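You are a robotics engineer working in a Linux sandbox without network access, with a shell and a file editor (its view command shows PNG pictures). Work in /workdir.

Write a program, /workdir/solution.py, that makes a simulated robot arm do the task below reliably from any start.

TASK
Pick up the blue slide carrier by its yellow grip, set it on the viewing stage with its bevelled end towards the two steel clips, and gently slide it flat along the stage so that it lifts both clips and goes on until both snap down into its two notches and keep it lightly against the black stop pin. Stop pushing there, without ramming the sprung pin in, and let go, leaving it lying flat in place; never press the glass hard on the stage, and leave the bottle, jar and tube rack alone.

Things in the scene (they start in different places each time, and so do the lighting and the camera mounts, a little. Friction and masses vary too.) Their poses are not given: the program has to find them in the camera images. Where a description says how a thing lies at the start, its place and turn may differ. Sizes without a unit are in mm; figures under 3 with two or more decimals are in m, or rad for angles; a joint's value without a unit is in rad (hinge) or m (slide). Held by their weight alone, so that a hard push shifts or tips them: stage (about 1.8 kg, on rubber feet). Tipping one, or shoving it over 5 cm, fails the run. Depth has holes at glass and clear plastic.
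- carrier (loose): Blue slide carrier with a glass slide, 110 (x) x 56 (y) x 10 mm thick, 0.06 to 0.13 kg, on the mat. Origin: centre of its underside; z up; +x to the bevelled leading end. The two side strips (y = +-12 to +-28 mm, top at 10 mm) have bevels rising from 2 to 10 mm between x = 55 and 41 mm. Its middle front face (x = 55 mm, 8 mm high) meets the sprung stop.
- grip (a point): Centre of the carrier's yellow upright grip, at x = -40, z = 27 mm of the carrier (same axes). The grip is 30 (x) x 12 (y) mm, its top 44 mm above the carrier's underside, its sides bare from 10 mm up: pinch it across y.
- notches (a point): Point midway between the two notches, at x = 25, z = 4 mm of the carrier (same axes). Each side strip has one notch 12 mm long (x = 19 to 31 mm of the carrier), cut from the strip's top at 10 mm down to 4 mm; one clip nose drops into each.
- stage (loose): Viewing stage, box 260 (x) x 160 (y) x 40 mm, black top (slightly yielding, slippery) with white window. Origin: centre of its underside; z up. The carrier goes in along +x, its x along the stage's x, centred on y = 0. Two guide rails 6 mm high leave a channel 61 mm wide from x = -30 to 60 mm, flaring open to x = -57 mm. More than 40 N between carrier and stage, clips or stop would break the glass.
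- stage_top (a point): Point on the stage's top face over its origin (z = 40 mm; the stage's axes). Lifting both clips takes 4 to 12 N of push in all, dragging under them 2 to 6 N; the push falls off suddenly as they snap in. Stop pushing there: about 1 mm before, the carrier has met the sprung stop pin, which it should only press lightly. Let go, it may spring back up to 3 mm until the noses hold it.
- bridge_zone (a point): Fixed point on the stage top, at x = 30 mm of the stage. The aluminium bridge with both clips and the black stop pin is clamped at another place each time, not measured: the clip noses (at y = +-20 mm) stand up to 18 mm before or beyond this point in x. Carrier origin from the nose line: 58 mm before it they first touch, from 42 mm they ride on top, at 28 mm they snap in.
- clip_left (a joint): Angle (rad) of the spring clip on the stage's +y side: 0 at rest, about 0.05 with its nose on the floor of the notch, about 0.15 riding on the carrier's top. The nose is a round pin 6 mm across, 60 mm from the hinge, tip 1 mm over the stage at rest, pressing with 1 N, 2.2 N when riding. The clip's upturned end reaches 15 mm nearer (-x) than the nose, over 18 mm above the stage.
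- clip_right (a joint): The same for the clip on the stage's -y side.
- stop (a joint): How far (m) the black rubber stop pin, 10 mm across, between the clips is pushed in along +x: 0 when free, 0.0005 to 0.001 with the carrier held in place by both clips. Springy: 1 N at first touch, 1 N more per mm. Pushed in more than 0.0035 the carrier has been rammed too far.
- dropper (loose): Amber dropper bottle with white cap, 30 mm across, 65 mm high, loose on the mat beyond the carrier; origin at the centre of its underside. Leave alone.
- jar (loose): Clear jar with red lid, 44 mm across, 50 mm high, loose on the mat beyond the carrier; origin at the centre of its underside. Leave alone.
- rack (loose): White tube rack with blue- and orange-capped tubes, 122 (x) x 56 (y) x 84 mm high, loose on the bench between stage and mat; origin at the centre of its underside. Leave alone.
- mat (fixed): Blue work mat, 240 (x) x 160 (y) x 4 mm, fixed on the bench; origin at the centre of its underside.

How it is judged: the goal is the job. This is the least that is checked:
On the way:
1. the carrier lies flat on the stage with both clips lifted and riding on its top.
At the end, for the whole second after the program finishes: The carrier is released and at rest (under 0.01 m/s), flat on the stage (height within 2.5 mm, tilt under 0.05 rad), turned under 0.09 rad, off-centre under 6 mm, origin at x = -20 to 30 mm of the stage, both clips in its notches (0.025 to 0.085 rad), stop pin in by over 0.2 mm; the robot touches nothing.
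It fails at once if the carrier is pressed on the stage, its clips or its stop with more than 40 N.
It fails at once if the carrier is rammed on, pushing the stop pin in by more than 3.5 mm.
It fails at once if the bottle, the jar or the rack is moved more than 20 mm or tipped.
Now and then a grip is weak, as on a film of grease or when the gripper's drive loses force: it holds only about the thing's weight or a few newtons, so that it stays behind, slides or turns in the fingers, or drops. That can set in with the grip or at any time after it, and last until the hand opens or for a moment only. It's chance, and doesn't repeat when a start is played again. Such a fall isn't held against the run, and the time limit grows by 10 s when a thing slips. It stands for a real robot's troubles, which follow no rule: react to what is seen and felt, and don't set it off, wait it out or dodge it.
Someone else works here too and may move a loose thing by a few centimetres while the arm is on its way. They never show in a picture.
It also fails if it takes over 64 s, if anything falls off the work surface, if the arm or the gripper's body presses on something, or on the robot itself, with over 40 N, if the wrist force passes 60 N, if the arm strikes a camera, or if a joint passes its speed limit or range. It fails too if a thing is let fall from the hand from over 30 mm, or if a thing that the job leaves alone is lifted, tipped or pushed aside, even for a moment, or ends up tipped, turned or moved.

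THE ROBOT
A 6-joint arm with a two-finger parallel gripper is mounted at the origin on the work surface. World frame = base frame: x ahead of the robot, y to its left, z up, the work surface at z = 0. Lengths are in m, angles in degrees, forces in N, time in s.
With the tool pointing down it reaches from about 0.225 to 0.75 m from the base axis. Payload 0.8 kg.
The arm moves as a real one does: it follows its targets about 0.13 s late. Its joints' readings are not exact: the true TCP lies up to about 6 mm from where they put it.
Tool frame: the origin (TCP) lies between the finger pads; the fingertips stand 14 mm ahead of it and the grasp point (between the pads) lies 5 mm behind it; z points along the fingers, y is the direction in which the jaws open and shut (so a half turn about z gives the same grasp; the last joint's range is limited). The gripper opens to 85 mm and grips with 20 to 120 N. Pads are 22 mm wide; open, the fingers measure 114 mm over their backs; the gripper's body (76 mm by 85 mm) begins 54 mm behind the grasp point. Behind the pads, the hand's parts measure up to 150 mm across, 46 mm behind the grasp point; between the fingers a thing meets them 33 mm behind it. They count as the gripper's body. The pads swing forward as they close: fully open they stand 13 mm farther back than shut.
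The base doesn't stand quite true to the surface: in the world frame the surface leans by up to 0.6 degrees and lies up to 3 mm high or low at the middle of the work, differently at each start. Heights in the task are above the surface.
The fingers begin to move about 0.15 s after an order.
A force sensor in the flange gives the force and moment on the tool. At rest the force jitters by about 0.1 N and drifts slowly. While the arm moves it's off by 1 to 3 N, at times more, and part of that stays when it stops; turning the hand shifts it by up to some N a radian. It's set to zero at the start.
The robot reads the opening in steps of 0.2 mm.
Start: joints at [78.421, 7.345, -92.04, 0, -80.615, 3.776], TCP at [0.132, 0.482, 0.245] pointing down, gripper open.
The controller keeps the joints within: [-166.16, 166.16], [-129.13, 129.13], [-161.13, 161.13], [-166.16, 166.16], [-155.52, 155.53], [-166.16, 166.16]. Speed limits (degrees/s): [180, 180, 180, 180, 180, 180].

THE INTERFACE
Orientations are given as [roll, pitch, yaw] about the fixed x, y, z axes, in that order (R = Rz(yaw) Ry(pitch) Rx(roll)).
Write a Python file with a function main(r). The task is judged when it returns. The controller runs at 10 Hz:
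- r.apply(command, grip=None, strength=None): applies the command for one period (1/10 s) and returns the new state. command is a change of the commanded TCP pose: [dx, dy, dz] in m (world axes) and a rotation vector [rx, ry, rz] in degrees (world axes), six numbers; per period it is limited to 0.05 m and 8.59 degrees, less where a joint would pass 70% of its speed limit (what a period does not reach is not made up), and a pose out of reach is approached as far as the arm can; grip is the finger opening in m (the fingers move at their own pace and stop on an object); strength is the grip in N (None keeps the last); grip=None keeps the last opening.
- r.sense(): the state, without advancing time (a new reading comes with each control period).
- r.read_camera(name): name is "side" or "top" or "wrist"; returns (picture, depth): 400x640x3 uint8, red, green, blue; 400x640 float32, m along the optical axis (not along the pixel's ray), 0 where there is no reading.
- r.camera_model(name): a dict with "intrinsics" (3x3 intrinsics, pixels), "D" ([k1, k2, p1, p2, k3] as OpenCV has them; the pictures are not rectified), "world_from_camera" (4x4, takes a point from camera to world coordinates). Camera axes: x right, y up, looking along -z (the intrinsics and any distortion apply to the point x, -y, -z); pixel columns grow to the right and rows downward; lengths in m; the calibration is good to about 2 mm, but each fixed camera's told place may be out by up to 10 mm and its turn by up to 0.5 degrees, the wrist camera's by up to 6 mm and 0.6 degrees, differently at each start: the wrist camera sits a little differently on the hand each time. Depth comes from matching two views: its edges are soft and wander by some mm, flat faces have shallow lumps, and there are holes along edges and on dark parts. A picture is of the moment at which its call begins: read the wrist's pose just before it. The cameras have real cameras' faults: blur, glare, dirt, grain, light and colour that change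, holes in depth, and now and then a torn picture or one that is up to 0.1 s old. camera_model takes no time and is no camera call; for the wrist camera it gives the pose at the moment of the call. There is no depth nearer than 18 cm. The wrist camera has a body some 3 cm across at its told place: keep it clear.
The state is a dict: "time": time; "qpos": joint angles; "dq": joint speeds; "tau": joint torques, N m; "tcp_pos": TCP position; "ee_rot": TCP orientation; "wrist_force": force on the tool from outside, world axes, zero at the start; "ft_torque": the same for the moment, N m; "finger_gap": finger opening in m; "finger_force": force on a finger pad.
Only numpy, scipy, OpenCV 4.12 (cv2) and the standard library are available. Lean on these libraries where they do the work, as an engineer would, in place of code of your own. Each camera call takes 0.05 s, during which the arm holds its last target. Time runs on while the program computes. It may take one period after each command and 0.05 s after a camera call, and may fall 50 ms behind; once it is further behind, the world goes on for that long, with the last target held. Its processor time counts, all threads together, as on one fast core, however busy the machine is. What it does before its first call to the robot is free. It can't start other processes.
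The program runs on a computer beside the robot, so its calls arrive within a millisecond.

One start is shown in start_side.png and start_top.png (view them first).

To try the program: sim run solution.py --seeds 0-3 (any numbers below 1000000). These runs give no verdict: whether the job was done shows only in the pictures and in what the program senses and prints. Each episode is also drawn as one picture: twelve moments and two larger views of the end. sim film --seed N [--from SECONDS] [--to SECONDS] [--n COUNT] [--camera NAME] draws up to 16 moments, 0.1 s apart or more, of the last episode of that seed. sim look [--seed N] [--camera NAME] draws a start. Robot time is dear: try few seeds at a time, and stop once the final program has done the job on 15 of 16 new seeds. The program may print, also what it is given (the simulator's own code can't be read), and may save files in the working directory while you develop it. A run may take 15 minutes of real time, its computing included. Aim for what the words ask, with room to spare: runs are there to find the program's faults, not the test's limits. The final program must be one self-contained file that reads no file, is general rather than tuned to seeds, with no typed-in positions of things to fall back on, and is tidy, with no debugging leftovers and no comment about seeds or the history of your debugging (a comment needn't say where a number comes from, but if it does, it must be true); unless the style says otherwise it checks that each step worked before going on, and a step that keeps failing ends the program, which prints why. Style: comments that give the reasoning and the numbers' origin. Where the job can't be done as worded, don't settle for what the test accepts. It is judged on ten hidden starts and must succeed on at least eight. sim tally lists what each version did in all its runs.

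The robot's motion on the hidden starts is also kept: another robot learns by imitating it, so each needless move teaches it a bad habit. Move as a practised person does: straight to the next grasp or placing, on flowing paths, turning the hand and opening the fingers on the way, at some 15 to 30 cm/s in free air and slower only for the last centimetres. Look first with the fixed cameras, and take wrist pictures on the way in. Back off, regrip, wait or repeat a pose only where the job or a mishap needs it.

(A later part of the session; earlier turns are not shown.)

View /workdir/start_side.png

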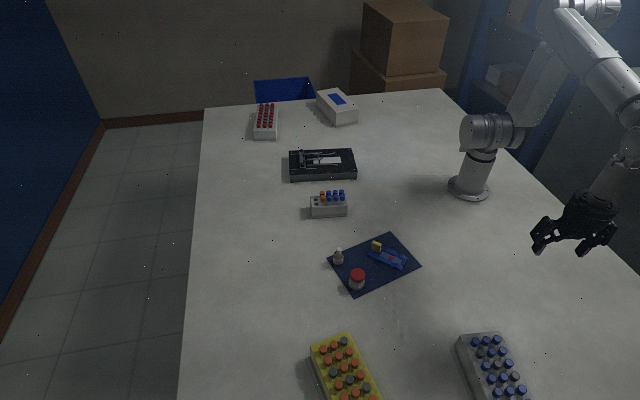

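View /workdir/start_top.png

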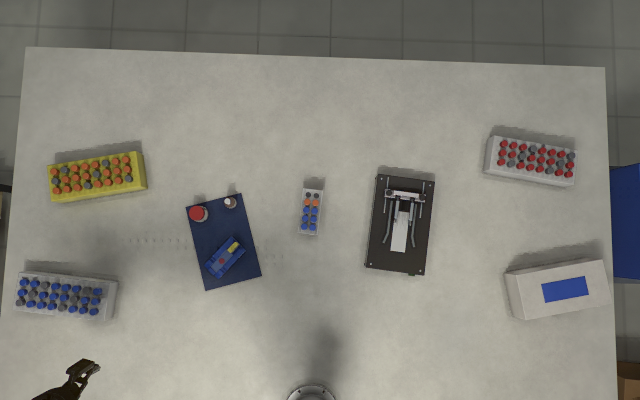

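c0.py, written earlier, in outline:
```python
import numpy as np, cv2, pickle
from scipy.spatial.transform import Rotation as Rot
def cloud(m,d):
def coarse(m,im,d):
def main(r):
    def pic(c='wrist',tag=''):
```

```bash
cd /workdir; sim run c0.py --seeds 0-2 > g.log; grep -vE "box|yel" g.log;  i=0; for k in $(grep "file " g.log | awk '{print $2}'); do mv d/w$k.pkl d/w$i.pkl; i=$((i+1)); done
python3 -c "
import pickle,cv2,numpy as np
for i in range(3):
    L=pickle.load(open(f'd/w{i}.pkl','rb'));I=[x[4][...,::-1] for x in L['im'] if x[0]=='wrist'][1:]
    cv2.imwrite(f'pics/w{i}.png',np.vstack([np.hstack(I[i:i+3]) for i in (0,3,6)]))"
```

View /workdir/pics/w0.png

View /workdir/pics/w1.png

```text
seed 0: ran (16.85 s)
  peaks (forces smoothed over 0.04 s; joint_speed as a share of its limit): {'wrist_N': 3.06, 'joint_speed': 0.31}
  printed:
    plane [-0.0023  0.0072  0.0042] S [ 0.567  0.207 -0.286] C [ 0.657 -0.167 -3.043]
    file 65694
seed 1: ran (14.2 s, 0.05 s of it while the program computed)
  peaks (forces smoothed over 0.04 s; joint_speed as a share of its limit): {'wrist_N': 4.25, 'joint_speed': 0.25}
  printed:
    plane [-0.011   0.0072  0.0024] S [ 0.447 -0.184  0.28 ] C [0.5   0.12  1.741]
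    file 50017
seed 2: ran (15.03 s, 0.08 s of it while the program computed)
  peaks (forces smoothed over 0.04 s; joint_speed as a share of its limit): {'wrist_N': 4.11, 'joint_speed': 0.64}; upsets: ['stage was moved 19 mm at 10.7 s']
  printed:
    plane [0.0053 0.0085 0.0011] S [ 0.499  0.282 -0.244] C [ 0.628 -0.31   2.38 ]
    file 62821
seed 0 drawn, picture: /workdir/pics/film_11_0.png
seed 1 drawn, picture: /workdir/pics/film_11_1.png
seed 2 drawn, picture: /workdir/pics/film_11_2.png
3 run
```

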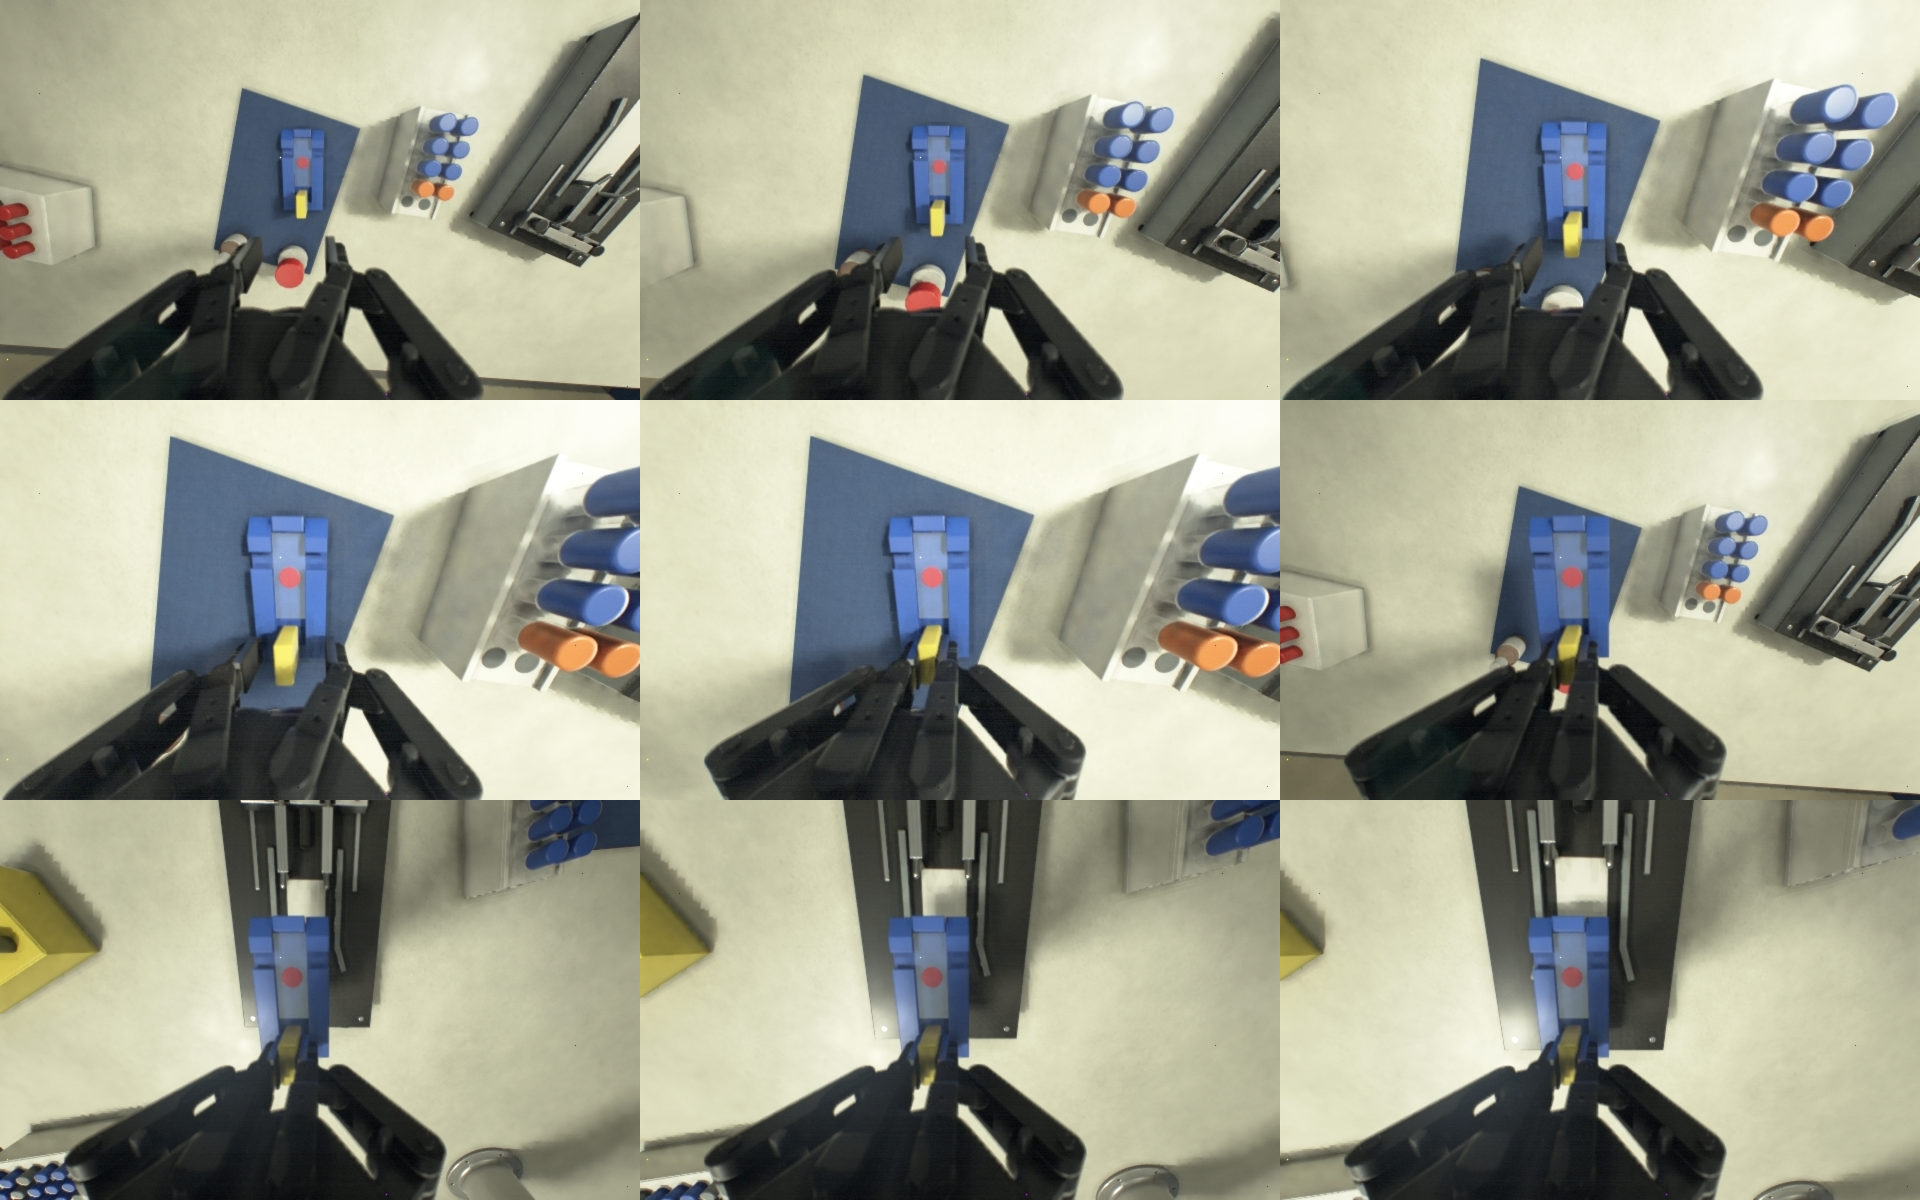

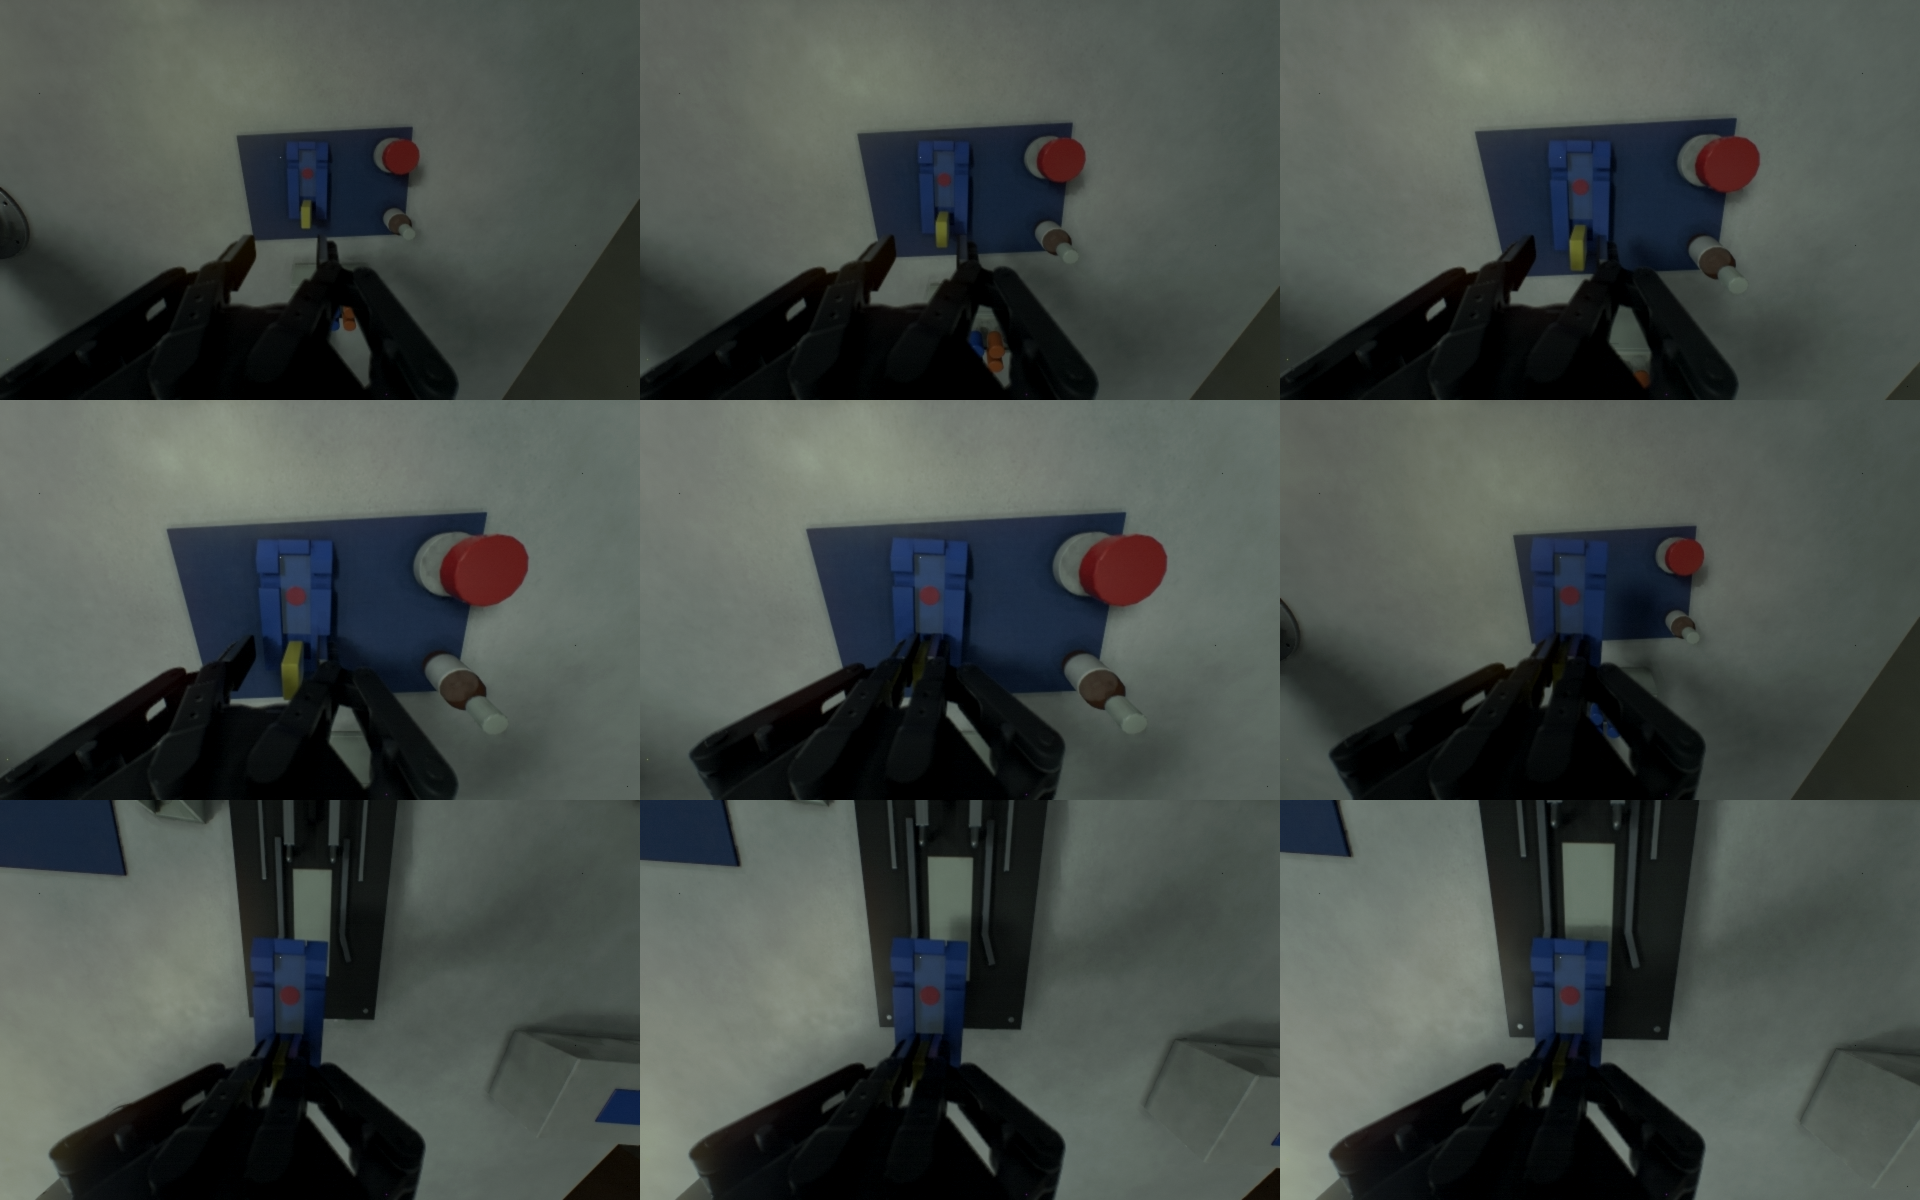

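```bash
cd /workdir; cat > v.py <<'E'
import pickle,numpy as np,cv2
from c0 import cloud
np.set_printoptions(precision=2,suppress=True,linewidth=200)
rows=[];r2=[]
for i in range(3):
    L=pickle.load(open(f'd/w{i}.pkl','rb'));W=[x for x in L['im'] if x[0]=='wrist']
    row=[]
    for j in (1,3,7,9):
        c,tag,s,m,im,d=W[j];P=cloud(m,d)
        h=cv2.applyColorMap(np.clip((P[...,2]+.02)/.1*255,0,255).astype(np.uint8),cv2.COLORMAP_TURBO);h[d==0]=0
        row.append(h[:320,80:560])
    rows.append(np.hstack(row))
    for c,tag,s,m,im,d in W:
        P=cloud(m,d);Q=P[::4,::4][((d>0)&(abs(P[...,2])<.02))[::4,::4]]
        if len(Q)<100: continue
        A=np.c_[Q[:,:2]-s['tcp_pos'][:2],np.ones(len(Q))]; k=np.ones(len(Q),bool)
        for t in (.005,.003,.002,.002):
            c=np.linalg.lstsq(A[k],Q[k,2],rcond=None)[0]; k=abs(A@c-Q[:,2])<t
        print(i,tag,s['tcp_pos'],s['ee_rot'],'plane mrad,mm',c*1e3,k.sum(),np.std((A@c-Q[:,2])[k])*1e3)
    g=lambda im:np.clip(im*(200/np.percentile(im,80)),0,255).astype(np.uint8)[...,::-1]
    r2.append(cv2.resize(np.vstack([g(W[4][4])[100:310,210:370],g(W[9][4])[:270,230:390]]),None,fx=4,fy=4,interpolation=cv2.INTER_CUBIC))
cv2.imwrite('pics/m.png',np.vstack(rows));cv2.imwrite('pics/m2.png',np.hstack(r2))
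L=pickle.load(open(f'd/w1.pkl','rb'))
for cur,s in L['st']: print('%.2f'%s['time'],cur[:3]*1e3,(s['tcp_pos']-cur[:3])*1e3,s['wrist_force'],s['ft_torque']*100,'%.1f %.1f'%(s['finger_gap']*1e3,s['finger_force']))
E
python3 v.py
```

View /workdir/pics/m.png

View /workdir/pics/m2.png

```text
0  [0.13 0.48 0.25] [-179.99    0.02   74.65] plane mrad,mm [-4.39 17.07 11.35] 6302 0.945324933377093
0 c [ 0.66 -0.17  0.16] [ 180.      0.01 -174.36] plane mrad,mm [13.4  -6.67  8.4 ] 6988 0.8230419759273898
0 c [ 0.66 -0.17  0.11] [-180.     -0.01 -174.36] plane mrad,mm [13.22 -6.54  8.32] 7540 0.745852919331668
0 c [ 0.66 -0.17  0.07] [-180.     -0.01 -174.37] plane mrad,mm [12.65 -6.42  8.3 ] 3580 0.6537233557061906
0 c [ 0.66 -0.17  0.04] [-180.     -0.01 -174.37] plane mrad,mm [13.53 -6.44  8.17] 1415 0.5436322101954222
0 g [ 0.66 -0.17  0.04] [-179.98    0.02 -174.35] plane mrad,mm [13.59 -6.52  8.2 ] 1767 0.5698763259126551
0 h [ 0.66 -0.17  0.15] [ 179.98   -0.02 -174.37] plane mrad,mm [13.15 -6.64  8.34] 7603 0.8096755215001683
0 s [0.46 0.24 0.15] [-179.98   -0.01  -16.41] plane mrad,mm [11.54 18.29  9.84] 7249 0.7984992895790286
0 s [0.46 0.24 0.12] [179.99   0.01 -16.38] plane mrad,mm [11.55 18.36  9.81] 7042 0.7505409198067682
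0 s [0.46 0.24 0.1 ] [179.98   0.01 -16.38] plane mrad,mm [11.42 18.46  9.78] 6439 0.7041855455563032
1  [0.13 0.48 0.24] [-180.      0.08   74.66] plane mrad,mm [-6.99  8.88  7.07] 8163 0.9412598642360561
1 c [0.5  0.12 0.16] [180.    -0.01  99.75] plane mrad,mm [ 1.54 -1.32  4.38] 10005 0.8290088928468803
1 c [0.5  0.12 0.11] [-180.      0.     99.73] plane mrad,mm [ 1.52 -1.19  4.41] 10388 0.7498022354490387
1 c [0.5  0.12 0.07] [-179.99    0.     99.73] plane mrad,mm [ 1.48 -1.02  4.47] 5404 0.6540695188597151
1 c [0.5  0.12 0.04] [-179.99    0.     99.74] plane mrad,mm [ 1.52 -1.13  4.49] 2158 0.5651236914286271
1 g [0.5  0.12 0.04] [179.95   0.01  99.73] plane mrad,mm [ 1.53 -0.77  4.5 ] 2377 0.5559378930646414
1 h [0.5  0.12 0.15] [-179.97    0.01   99.73] plane mrad,mm [ 1.47 -1.21  4.37] 10287 0.8072887449397862
1 s [ 0.34 -0.21  0.15] [180.    -0.01  16.07] plane mrad,mm [-1.53 -5.9   5.35] 8472 0.8076106929725798
1 s [ 0.34 -0.21  0.12] [-179.99    0.01   16.04] plane mrad,mm [-1.41 -5.89  5.35] 8673 0.7642338543252091
1 s [ 0.34 -0.21  0.1 ] [-179.99    0.01   16.04] plane mrad,mm [-1.53 -5.9   5.39] 7855 0.7169705474525976
2  [0.13 0.48 0.25] [-179.99    0.     74.65] plane mrad,mm [10.93 17.03  5.01] 7976 0.9435402317853344
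2 c [ 0.63 -0.31  0.16] [179.98   0.03 135.89] plane mrad,mm [14.87  4.38  1.18] 8757 0.8311734374831377
2 c [ 0.63 -0.31  0.11] [180.    -0.01 135.9 ] plane mrad,mm [14.81  4.41  1.09] 9699 0.750251310411101
2 c [ 0.63 -0.31  0.07] [-180.     -0.01  135.91] plane mrad,mm [14.88  4.39  1.02] 6086 0.6597003306256319
2 c [ 0.63 -0.31  0.04] [-179.99   -0.01  135.91] plane mrad,mm [15.    4.47  0.96] 2687 0.5790248407305962
2 g [ 0.63 -0.31  0.04] [180.     0.03 135.9 ] plane mrad,mm [14.65  4.7   1.02] 2927 0.581258386993906
2 h [ 0.63 -0.31  0.15] [-179.98   -0.02  135.92] plane mrad,mm [14.79  4.47  1.14] 8826 0.8141119085239252
2 s [0.39 0.31 0.15] [-179.97   -0.01  -13.99] plane mrad,mm [10.89  8.34  4.04] 8553 0.8027028381912359
2 s [0.39 0.31 0.12] [179.99   0.02 -13.98] plane mrad,mm [11.13  8.21  3.99] 8874 0.7602820687266864
2 s [0.39 0.31 0.09] [179.99   0.01 -13.97] plane mrad,mm [10.91  8.35  3.92] 8333 0.7040441171531174
0.25 [133.41 480.7  244.38] [-1.19  1.17  0.28] [-0.19  0.1  -0.35] [ 1.22  1.33 -0.01] 85.3 0.0
0.35 [136.9  477.27 243.58] [-3.76  3.76  1.  ] [0.13 0.9  0.27] [ 1.75  1.06 -0.32] 79.8 0.0
0.45 [142.51 471.75 242.29] [-6.28  6.31  1.68] [-0.4   1.    0.51] [2.22 1.17 0.34] 66.2 0.0
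0.55 [150.09 464.31 240.54] [-8.49  8.53  2.32] [0.03 1.32 0.32] [0.89 0.96 0.63] 51.7 0.0
0.65 [159.47 455.09 238.39] [-10.47  10.59   2.91] [ 0.    1.25 -0.61] [2.39 2.08 1.38] 50.1 0.0
0.75 [170.48 444.27 235.85] [-12.33  12.52   3.47] [ 0.03  1.42 -1.58] [-0.28  1.49  0.79] 50.1 0.0
0.85 [182.96 432.01 232.98] [-14.08  14.3    3.93] [-0.57  0.28 -0.04] [1.22 0.85 0.16] 50.1 0.0
0.95 [196.75 418.46 229.81] [-15.7   15.9    4.32] [-0.01  1.12  0.03] [1.41 0.29 0.73] 50.1 0.0
1.05 [211.69 403.78 226.37] [-17.1   17.32   4.67] [-0.73  0.4   0.66] [0.51 1.61 0.15] 50.1 0.0
1.15 [227.61 388.14 222.71] [-18.34  18.54   4.97] [-0.86  0.37 -1.6 ] [-0.17  1.12  0.63] 50.1 0.0
1.25 [244.34 371.69 218.86] [-19.37  19.56   5.24] [0.23 0.75 0.49] [ 0.92  0.27 -0.72] 50.1 0.0
1.35 [261.73 354.61 214.86] [-20.22  20.4    5.43] [-0.05  0.87  0.32] [ 0.98 -0.19  1.05] 50.1 0.0
1.45 [279.61 337.04 210.74] [-20.87  21.04   5.58] [ 1.53  1.83 -0.54] [1.21 1.05 0.6 ] 50.1 0.0
1.55 [297.82 319.15 206.56] [-21.35  21.5    5.71] [0.22 1.78 0.06] [ 0.84 -0.46 -0.13] 50.1 0.0
1.65 [316.19 301.1  202.33] [-21.62  21.75   5.77] [-0.18  2.22 -0.59] [ 0.19  0.49 -0.97] 50.1 0.0
1.75 [334.56 283.04 198.1 ] [-21.68  21.83   6.38] [-0.05  1.29 -0.69] [ 0.14 -0.98  0.34] 50.1 0.0
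1.85 [352.77 265.15 193.91] [-21.54  21.73   6.56] [1.17 1.63 2.01] [-0.44 -0.92 -0.26] 50.1 0.0
1.95 [370.65 247.58 189.8 ] [-21.58  21.09   6.  ] [ 1.68  1.8  -0.78] [-0.37 -0.34 -0.45] 50.1 0.0
2.05 [388.04 230.5  185.8 ] [-21.47  20.27   5.39] [ 0.88  1.16 -0.1 ] [-1.05 -1.52 -1.11] 50.1 0.0
2.15 [404.78 214.05 181.95] [-20.77  19.57   5.26] [ 1.07  2.72 -0.55] [-0.7  -1.09 -1.02] 50.1 0.0
2.25 [420.69 198.41 178.29] [-19.88  18.66   5.09] [ 2.31  2.23 -0.66] [ 0.35 -0.03 -0.6 ] 50.1 0.0
2.35 [435.63 183.74 174.85] [-18.81  17.55   4.84] [1.29 1.72 0.21] [ 0.26 -1.53 -2.66] 50.1 0.0
2.45 [449.42 170.18 171.68] [-17.55  16.23   4.51] [ 0.96  0.47 -0.07] [-1.6  -1.83  0.19] 50.1 0.0
2.55 [461.91 157.92 168.8 ] [-16.07  14.72   4.16] [ 1.15  1.78 -0.5 ] [-0.48 -0.64 -1.73] 50.1 0.0
2.65 [472.92 147.1  166.27] [-14.39  13.     3.76] [1.39 1.53 0.68] [-0.47 -1.85 -1.23] 50.1 0.0
2.75 [482.29 137.88 164.11] [-12.52  11.07   3.3 ] [1.45 1.13 0.7 ] [-2.03 -2.31 -1.97] 50.1 0.0
2.85 [489.87 130.44 162.37] [-10.44   8.96   2.78] [1.5  1.12 0.12] [-0.36 -2.94 -0.73] 50.1 0.0
2.95 [495.49 124.92 161.08] [-8.12  6.7   2.24] [0.03 1.03 0.3 ] [-1.13 -1.9  -0.42] 50.1 0.0
3.05 [498.97 121.49 160.28] [-5.33  4.51  1.73] [ 1.32  0.88 -0.43] [-0.59 -3.27 -2.06] 50.1 0.0
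3.15 [500.17 120.32 160.  ] [-2.45  2.14  1.1 ] [1.55 1.88 0.  ] [-1.1  -2.28 -1.71] 50.1 0.0
3.25 [500.17 120.32 160.  ] [-0.62  0.65  0.7 ] [ 1.7   1.77 -0.65] [-2.21 -2.43 -2.37] 50.1 0.0
3.35 [500.17 120.32 160.  ] [-0.22  0.47  0.68] [ 0.58  1.37 -0.03] [ 0.21 -1.05 -0.57] 50.1 0.0
3.45 [500.17 120.32 160.  ] [-0.12  0.49  0.74] [0.55 1.99 0.13] [ 0.88 -1.26 -0.58] 50.1 0.0
3.60 [500.17 120.32 156.3 ] [0.16 0.59 4.23] [ 0.99  1.72 -0.34] [-0.29  0.26 -1.66] 50.1 0.0
3.70 [500.17 120.32 147.04] [ 1.12  0.88 11.04] [ 0.99  1.38 -0.33] [-0.24 -0.87 -0.98] 50.1 0.0
3.80 [500.17 120.32 135.  ] [ 0.98  0.86 14.76] [1.79 1.81 0.4 ] [-0.36 -1.21 -1.59] 50.1 0.0
3.90 [500.17 120.32 122.96] [ 0.41  0.55 14.85] [0.45 1.5  0.03] [-0.31 -1.26 -1.61] 50.1 0.0
4.00 [500.17 120.32 113.7 ] [-0.01  0.35 11.91] [ 0.95  1.95 -0.89] [-0.21 -1.24 -0.77] 50.1 0.0
4.10 [500.17 120.32 110.  ] [-0.24  0.22  6.05] [ 1.05  1.66 -0.84] [-0.08 -1.61 -1.31] 50.1 0.0
4.20 [500.17 120.32 110.  ] [-0.3   0.16  1.32] [ 1.05  0.85 -0.26] [ 0.53 -0.77 -1.34] 50.1 0.0
4.30 [500.17 120.32 110.  ] [0.02 0.25 0.67] [0.92 1.66 0.28] [ 0.55 -1.48 -1.29] 50.1 0.0
4.40 [500.17 120.32 110.  ] [0.18 0.3  0.67] [0.6  1.59 0.01] [-0.45 -2.04 -1.26] 50.1 0.0
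4.55 [500.17 120.32 107.04] [0.3  0.36 3.54] [0.89 1.81 0.13] [ 0.04 -1.15 -1.22] 50.1 0.0
4.65 [500.17 120.32  99.63] [0.64 0.44 8.77] [1.35 0.86 0.95] [ 0.53 -0.7  -0.86] 50.1 0.0
4.75 [500.17 120.32  90.  ] [ 0.59  0.44 11.8 ] [1.67 1.66 1.27] [ 1.43 -0.97 -2.75] 50.1 0.0
4.85 [500.17 120.32  80.37] [ 0.23  0.32 11.96] [1.76 1.02 0.76] [ 0.85 -2.34 -2.51] 50.1 0.0
4.95 [500.17 120.32  72.96] [-0.07  0.23  9.63] [ 0.98  0.63 -0.46] [-0.1  -1.27 -1.95] 50.1 0.0
5.05 [500.17 120.32  70.  ] [-0.26  0.17  4.92] [ 0.46  1.58 -0.17] [ 0.73 -1.46 -1.93] 50.1 0.0
5.15 [500.17 120.32  70.  ] [-0.29  0.16  1.13] [1.45 1.71 0.58] [ 1.47 -1.56 -2.38] 50.1 0.0
5.25 [500.17 120.32  70.  ] [-0.01  0.24  0.62] [1.21 2.08 0.44] [ 1.12 -1.21 -2.51] 50.1 0.0
5.35 [500.17 120.32  70.  ] [0.09 0.29 0.62] [1.23 1.89 0.56] [ 2.08 -1.44 -0.07] 50.1 0.0
5.50 [500.17 120.32  67.48] [0.27 0.34 3.1 ] [1.15 1.56 0.76] [ 1.2  -0.89 -1.69] 50.1 0.0
5.60 [500.17 120.32  61.19] [0.62 0.44 7.56] [0.27 2.14 0.41] [ 0.53 -0.36 -0.  ] 50.1 0.0
5.70 [500.17 120.32  53.  ] [ 0.56  0.41 10.14] [0.81 0.95 0.26] [ 0.5  -1.86 -0.75] 50.1 0.0
5.80 [500.17 120.32  44.81] [ 0.22  0.32 10.26] [ 1.46  1.23 -0.18] [-1.2  -1.01 -2.2 ] 50.1 0.0
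5.90 [500.17 120.32  38.52] [-0.06  0.23  8.27] [ 0.52  2.11 -0.08] [ 1.72 -1.46 -0.97] 50.1 0.0
6.00 [500.17 120.32  36.  ] [-0.23  0.17  4.26] [0.25 0.69 0.15] [ 0.51 -0.77 -0.98] 50.1 0.0
6.10 [500.17 120.32  36.  ] [-0.26  0.17  1.04] [ 1.17  1.8  -0.13] [ 0.03 -1.62 -1.75] 50.1 0.0
6.20 [500.17 120.32  36.  ] [-0.03  0.24  0.6 ] [0.67 1.82 0.14] [-0.07 -0.56  0.4 ] 50.1 0.0
6.30 [500.17 120.32  36.  ] [0.09 0.27 0.61] [ 0.6   1.67 -0.07] [ 0.08 -0.2   0.38] 50.1 0.0
6.45 [500.17 120.32  36.  ] [0.09 0.28 0.61] [ 0.45  1.64 -0.04] [ 0.22 -0.78 -0.05] 50.1 0.0
6.55 [500.17 120.32  36.  ] [0.09 0.29 0.59] [ 0.63  1.79 -0.15] [-0.03 -0.54 -1.11] 44.2 0.0
6.65 [500.17 120.32  36.  ] [0.1  0.29 0.61] [ 0.54  1.87 -0.1 ] [-0.14  0.69  1.09] 29.2 0.0
6.75 [500.17 120.32  36.  ] [0.29 0.3  0.62] [1.2  1.85 0.47] [ 1.52 -9.69 -1.42] 14.3 0.2
6.85 [500.17 120.32  36.  ] [0.45 0.31 0.78] [0.74 2.63 4.28] [16.09 -1.62  1.95] 10.9 59.2
6.95 [500.17 120.32  36.  ] [0.46 0.32 0.79] [0.85 2.62 4.13] [14.93 -3.04  1.85] 10.9 59.2
7.05 [500.17 120.32  36.  ] [0.47 0.32 0.79] [0.88 2.38 4.11] [14.61 -1.43  2.2 ] 10.9 59.2
7.15 [500.17 120.32  36.  ] [0.46 0.33 0.79] [0.86 2.46 4.34] [13.75 -1.92  1.37] 10.9 59.2
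7.25 [500.17 120.32  36.  ] [0.45 0.32 0.78] [0.68 2.5  4.28] [13.6  -1.9   2.45] 10.9 59.2
7.35 [500.17 120.32  36.  ] [0.47 0.33 0.8 ] [0.74 2.33 4.18] [13.32 -1.82  1.77] 10.9 59.2
7.50 [500.17 120.32  39.19] [ 0.43  0.31 -2.36] [1.29 2.33 0.21] [ 8.2  -6.34 -0.73] 10.9 59.0
7.60 [500.17 120.32  47.86] [-0.81 -0.04 -9.34] [ 1.39  1.77 -2.31] [-2.09 -1.76 -1.88] 10.9 59.0
7.70 [500.17 120.32  60.62] [ -1.76  -0.32 -15.07] [ 1.02  0.95 -1.91] [-2.24 -0.88 -1.42] 10.9 59.0
7.80 [500.17 120.32  76.13] [ -0.85  -0.02 -17.76] [ 0.46  1.13 -0.8 ] [-1.39 -1.61 -1.15] 10.9 59.0
7.90 [500.17 120.32  93.  ] [ -0.12   0.21 -18.97] [ 0.78  1.54 -1.49] [-1.58 -1.04 -1.76] 10.9 59.0
8.00 [500.17 120.32 109.87] [  0.05   0.26 -19.22] [ 0.69  1.86 -1.44] [-1.85 -1.85 -1.67] 10.9 59.0
8.10 [500.17 120.32 125.38] [  0.14   0.27 -17.91] [ 0.62  1.4  -1.09] [-3.22 -1.48 -2.22] 10.9 59.0
8.20 [500.17 120.32 138.14] [  0.21   0.3  -14.96] [ 1.05  2.63 -2.  ] [-2.04 -1.24 -1.98] 10.9 59.0
8.30 [500.17 120.32 146.81] [  0.31   0.34 -10.38] [ 0.79  1.92 -0.66] [-3.57 -0.73 -2.93] 10.9 59.0
8.40 [500.17 120.32 150.  ] [ 0.39  0.37 -4.4 ] [ 1.56  1.72 -0.91] [-2.05 -0.68 -1.42] 10.9 59.0
8.50 [500.17 120.32 150.  ] [ 0.34  0.34 -0.26] [ 1.42  1.41 -0.91] [-2.34 -1.49 -2.88] 10.9 59.0
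8.60 [500.17 120.32 150.  ] [0.06 0.26 0.27] [ 0.86  1.77 -1.61] [-1.66 -0.88 -1.28] 10.9 59.0
8.70 [500.17 120.32 150.  ] [-0.08  0.22  0.28] [ 0.85  1.5  -1.42] [-2.25 -1.26 -1.84] 10.9 59.0
8.85 [499.02 117.89 150.  ] [1.05 2.59 0.36] [ 1.1   1.76 -1.45] [ 1.16 -0.36 -1.73] 10.9 59.0
8.95 [495.74 110.95 150.  ] [3.76 7.64 1.03] [ 1.14  2.34 -1.97] [ 2.03 -3.4  -0.85] 10.9 59.0
9.05 [490.54 100.   150.  ] [ 5.81 12.4   0.89] [ 2.49  2.22 -1.3 ] [ 3.06 -3.41 -3.38] 10.9 58.9
9.15 [483.69  85.54 150.  ] [ 7.68 16.45  0.72] [ 1.74  1.66 -0.5 ] [ 1.41 -3.2  -3.06] 10.9 58.9
9.25 [475.41  68.07 150.  ] [ 9.44 20.01  0.77] [ 1.63  1.92 -0.71] [ 1.51 -1.78 -1.35] 10.9 59.0
9.35 [465.94  48.1  150.  ] [11.   23.13  0.85] [ 0.49  0.86 -1.21] [ 1.34 -2.37  0.08] 10.9 59.0
9.45 [455.52  26.11 150.  ] [12.26 25.64  0.92] [ 0.29  2.07 -1.61] [-0.62 -2.29 -0.76] 10.9 59.0
9.55 [444.38   2.62 150.  ] [13.21 27.58  0.95] [ 1.31  1.68 -0.77] [-0.38 -1.39 -0.31] 10.9 59.0
9.65 [432.77 -21.87 150.  ] [13.88 28.92  0.97] [ 0.8  -0.1  -0.96] [-0.54 -0.81 -0.48] 10.9 59.0
9.75 [420.92 -46.86 150.  ] [14.26 29.7   1.01] [-0.43  0.77 -0.09] [-0.3   0.14  1.48] 10.9 59.0
9.85 [409.08 -71.85 150.  ] [14.33 29.87  1.  ] [-0.5  -0.38 -0.5 ] [-1.95  0.96 -0.13] 10.9 59.0
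9.95 [397.47 -96.34 150.  ] [14.19 29.46  1.02] [-0.57 -0.1  -2.14] [-2.81  1.88  0.19] 10.9 59.0
10.05 [ 386.33 -119.83  150.  ] [13.81 28.42  1.02] [ 0.82  0.47 -0.15] [-2.92  1.47  1.4 ] 10.9 59.0
10.15 [ 375.91 -141.81  150.  ] [13.14 26.78  1.  ] [-1.32 -0.46  0.29] [-3.96  2.99  0.8 ] 10.9 59.0
10.25 [ 366.44 -161.79  150.  ] [12.14 24.53  0.99] [-1.52 -0.27 -0.41] [-3.05  3.07  0.33] 10.9 59.0
10.35 [ 358.16 -179.26  150.  ] [10.67 21.68  0.96] [-1.74 -1.12 -0.68] [-4.62  2.47  0.04] 10.9 59.0
10.45 [ 351.3  -193.72  150.  ] [ 8.95 18.26  0.93] [-2.35 -0.22  0.28] [-4.75  2.51  0.43] 10.9 59.0
10.55 [ 346.11 -204.67  150.  ] [ 6.54 14.36  0.91] [-2.83 -1.38 -1.75] [-5.84  5.46 -0.17] 10.9 59.0
10.65 [ 342.82 -211.61  150.  ] [3.87 9.9  0.69] [-2.81 -0.32 -1.76] [-5.48  6.51  1.33] 10.9 59.0
10.75 [ 341.67 -214.03  150.  ] [1.62 4.67 0.72] [-3.27 -0.3  -1.8 ] [-6.78  5.31  0.53] 10.9 59.0
10.85 [ 341.67 -214.03  150.  ] [0.27 1.21 0.68] [-3.22  0.62 -1.01] [-4.27  3.94  1.19] 10.9 59.0
10.95 [ 341.67 -214.03  150.  ] [0.07 0.6  0.63] [-2.77  0.35 -1.49] [-1.42  3.73 -0.24] 10.9 59.0
11.05 [ 341.67 -214.03  150.  ] [0.15 0.58 0.63] [-2.7   0.51 -1.56] [-1.82  4.    0.7 ] 10.9 59.0
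11.30 [ 341.67 -214.03  146.88] [0.18 0.56 3.6 ] [-2.86  0.25 -1.55] [-0.71  3.41 -0.18] 10.9 59.0
11.40 [ 341.67 -214.03  139.44] [0.93 0.16 9.1 ] [-2.79 -0.26 -0.66] [-2.41  0.46  0.23] 10.9 59.0
11.50 [ 341.67 -214.03  130.56] [ 0.92  0.16 11.31] [-3.15 -0.21 -0.78] [-1.42  1.36 -0.8 ] 10.9 59.0
11.60 [ 341.67 -214.03  123.12] [0.32 0.38 9.83] [-4.06  0.07 -1.53] [-1.11  3.67 -1.64] 10.9 59.0
11.70 [ 341.67 -214.03  120.  ] [-0.09  0.52  5.22] [-3.64 -0.16 -2.14] [-1.1   2.92  0.28] 10.9 59.0
11.80 [ 341.67 -214.03  120.  ] [-0.24  0.53  1.24] [-3.5  -0.28 -1.53] [-2.24  3.69 -0.5 ] 10.9 59.0
11.90 [ 341.67 -214.03  120.  ] [-0.02  0.41  0.63] [-3.14 -0.56 -0.68] [-3.07  2.75 -0.46] 10.9 59.0
12.00 [ 341.67 -214.03  120.  ] [0.12 0.35 0.62] [-2.91 -0.98 -1.11] [-2.8   2.93 -1.72] 10.9 59.0
12.15 [ 341.67 -214.03  117.4 ] [0.27 0.26 3.13] [-3.05 -0.64 -0.93] [-2.93  2.43 -1.98] 10.9 59.0
12.25 [ 341.67 -214.03  111.2 ] [0.52 0.12 7.38] [-3.18 -0.08 -0.36] [-2.56  1.74 -0.51] 10.9 59.0
12.35 [ 341.67 -214.03  103.8 ] [0.47 0.17 9.27] [-2.82 -0.65 -1.19] [-2.14  2.41 -0.95] 10.9 59.0
12.45 [ 341.67 -214.03   97.6 ] [0.13 0.33 8.17] [-2.95  0.11 -0.79] [-0.83  2.75  0.05] 10.9 59.0
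12.55 [ 341.67 -214.03   95.  ] [-0.15  0.48  4.37] [-2.58 -0.28 -0.75] [-1.69  2.81 -0.63] 10.9 59.0
12.65 [ 341.67 -214.03   95.  ] [-0.23  0.52  1.08] [-3.34  0.39 -0.67] [-1.12  1.83 -0.28] 10.9 59.0
12.75 [ 341.67 -214.03   95.  ] [-0.03  0.41  0.57] [-3.71 -0.07 -0.5 ] [-1.89  2.06 -0.44] 10.9 59.0
12.85 [ 341.67 -214.03   95.  ] [0.07 0.36 0.58] [-3.35  0.25 -0.62] [-1.89  1.38  0.72] 10.9 59.0
```

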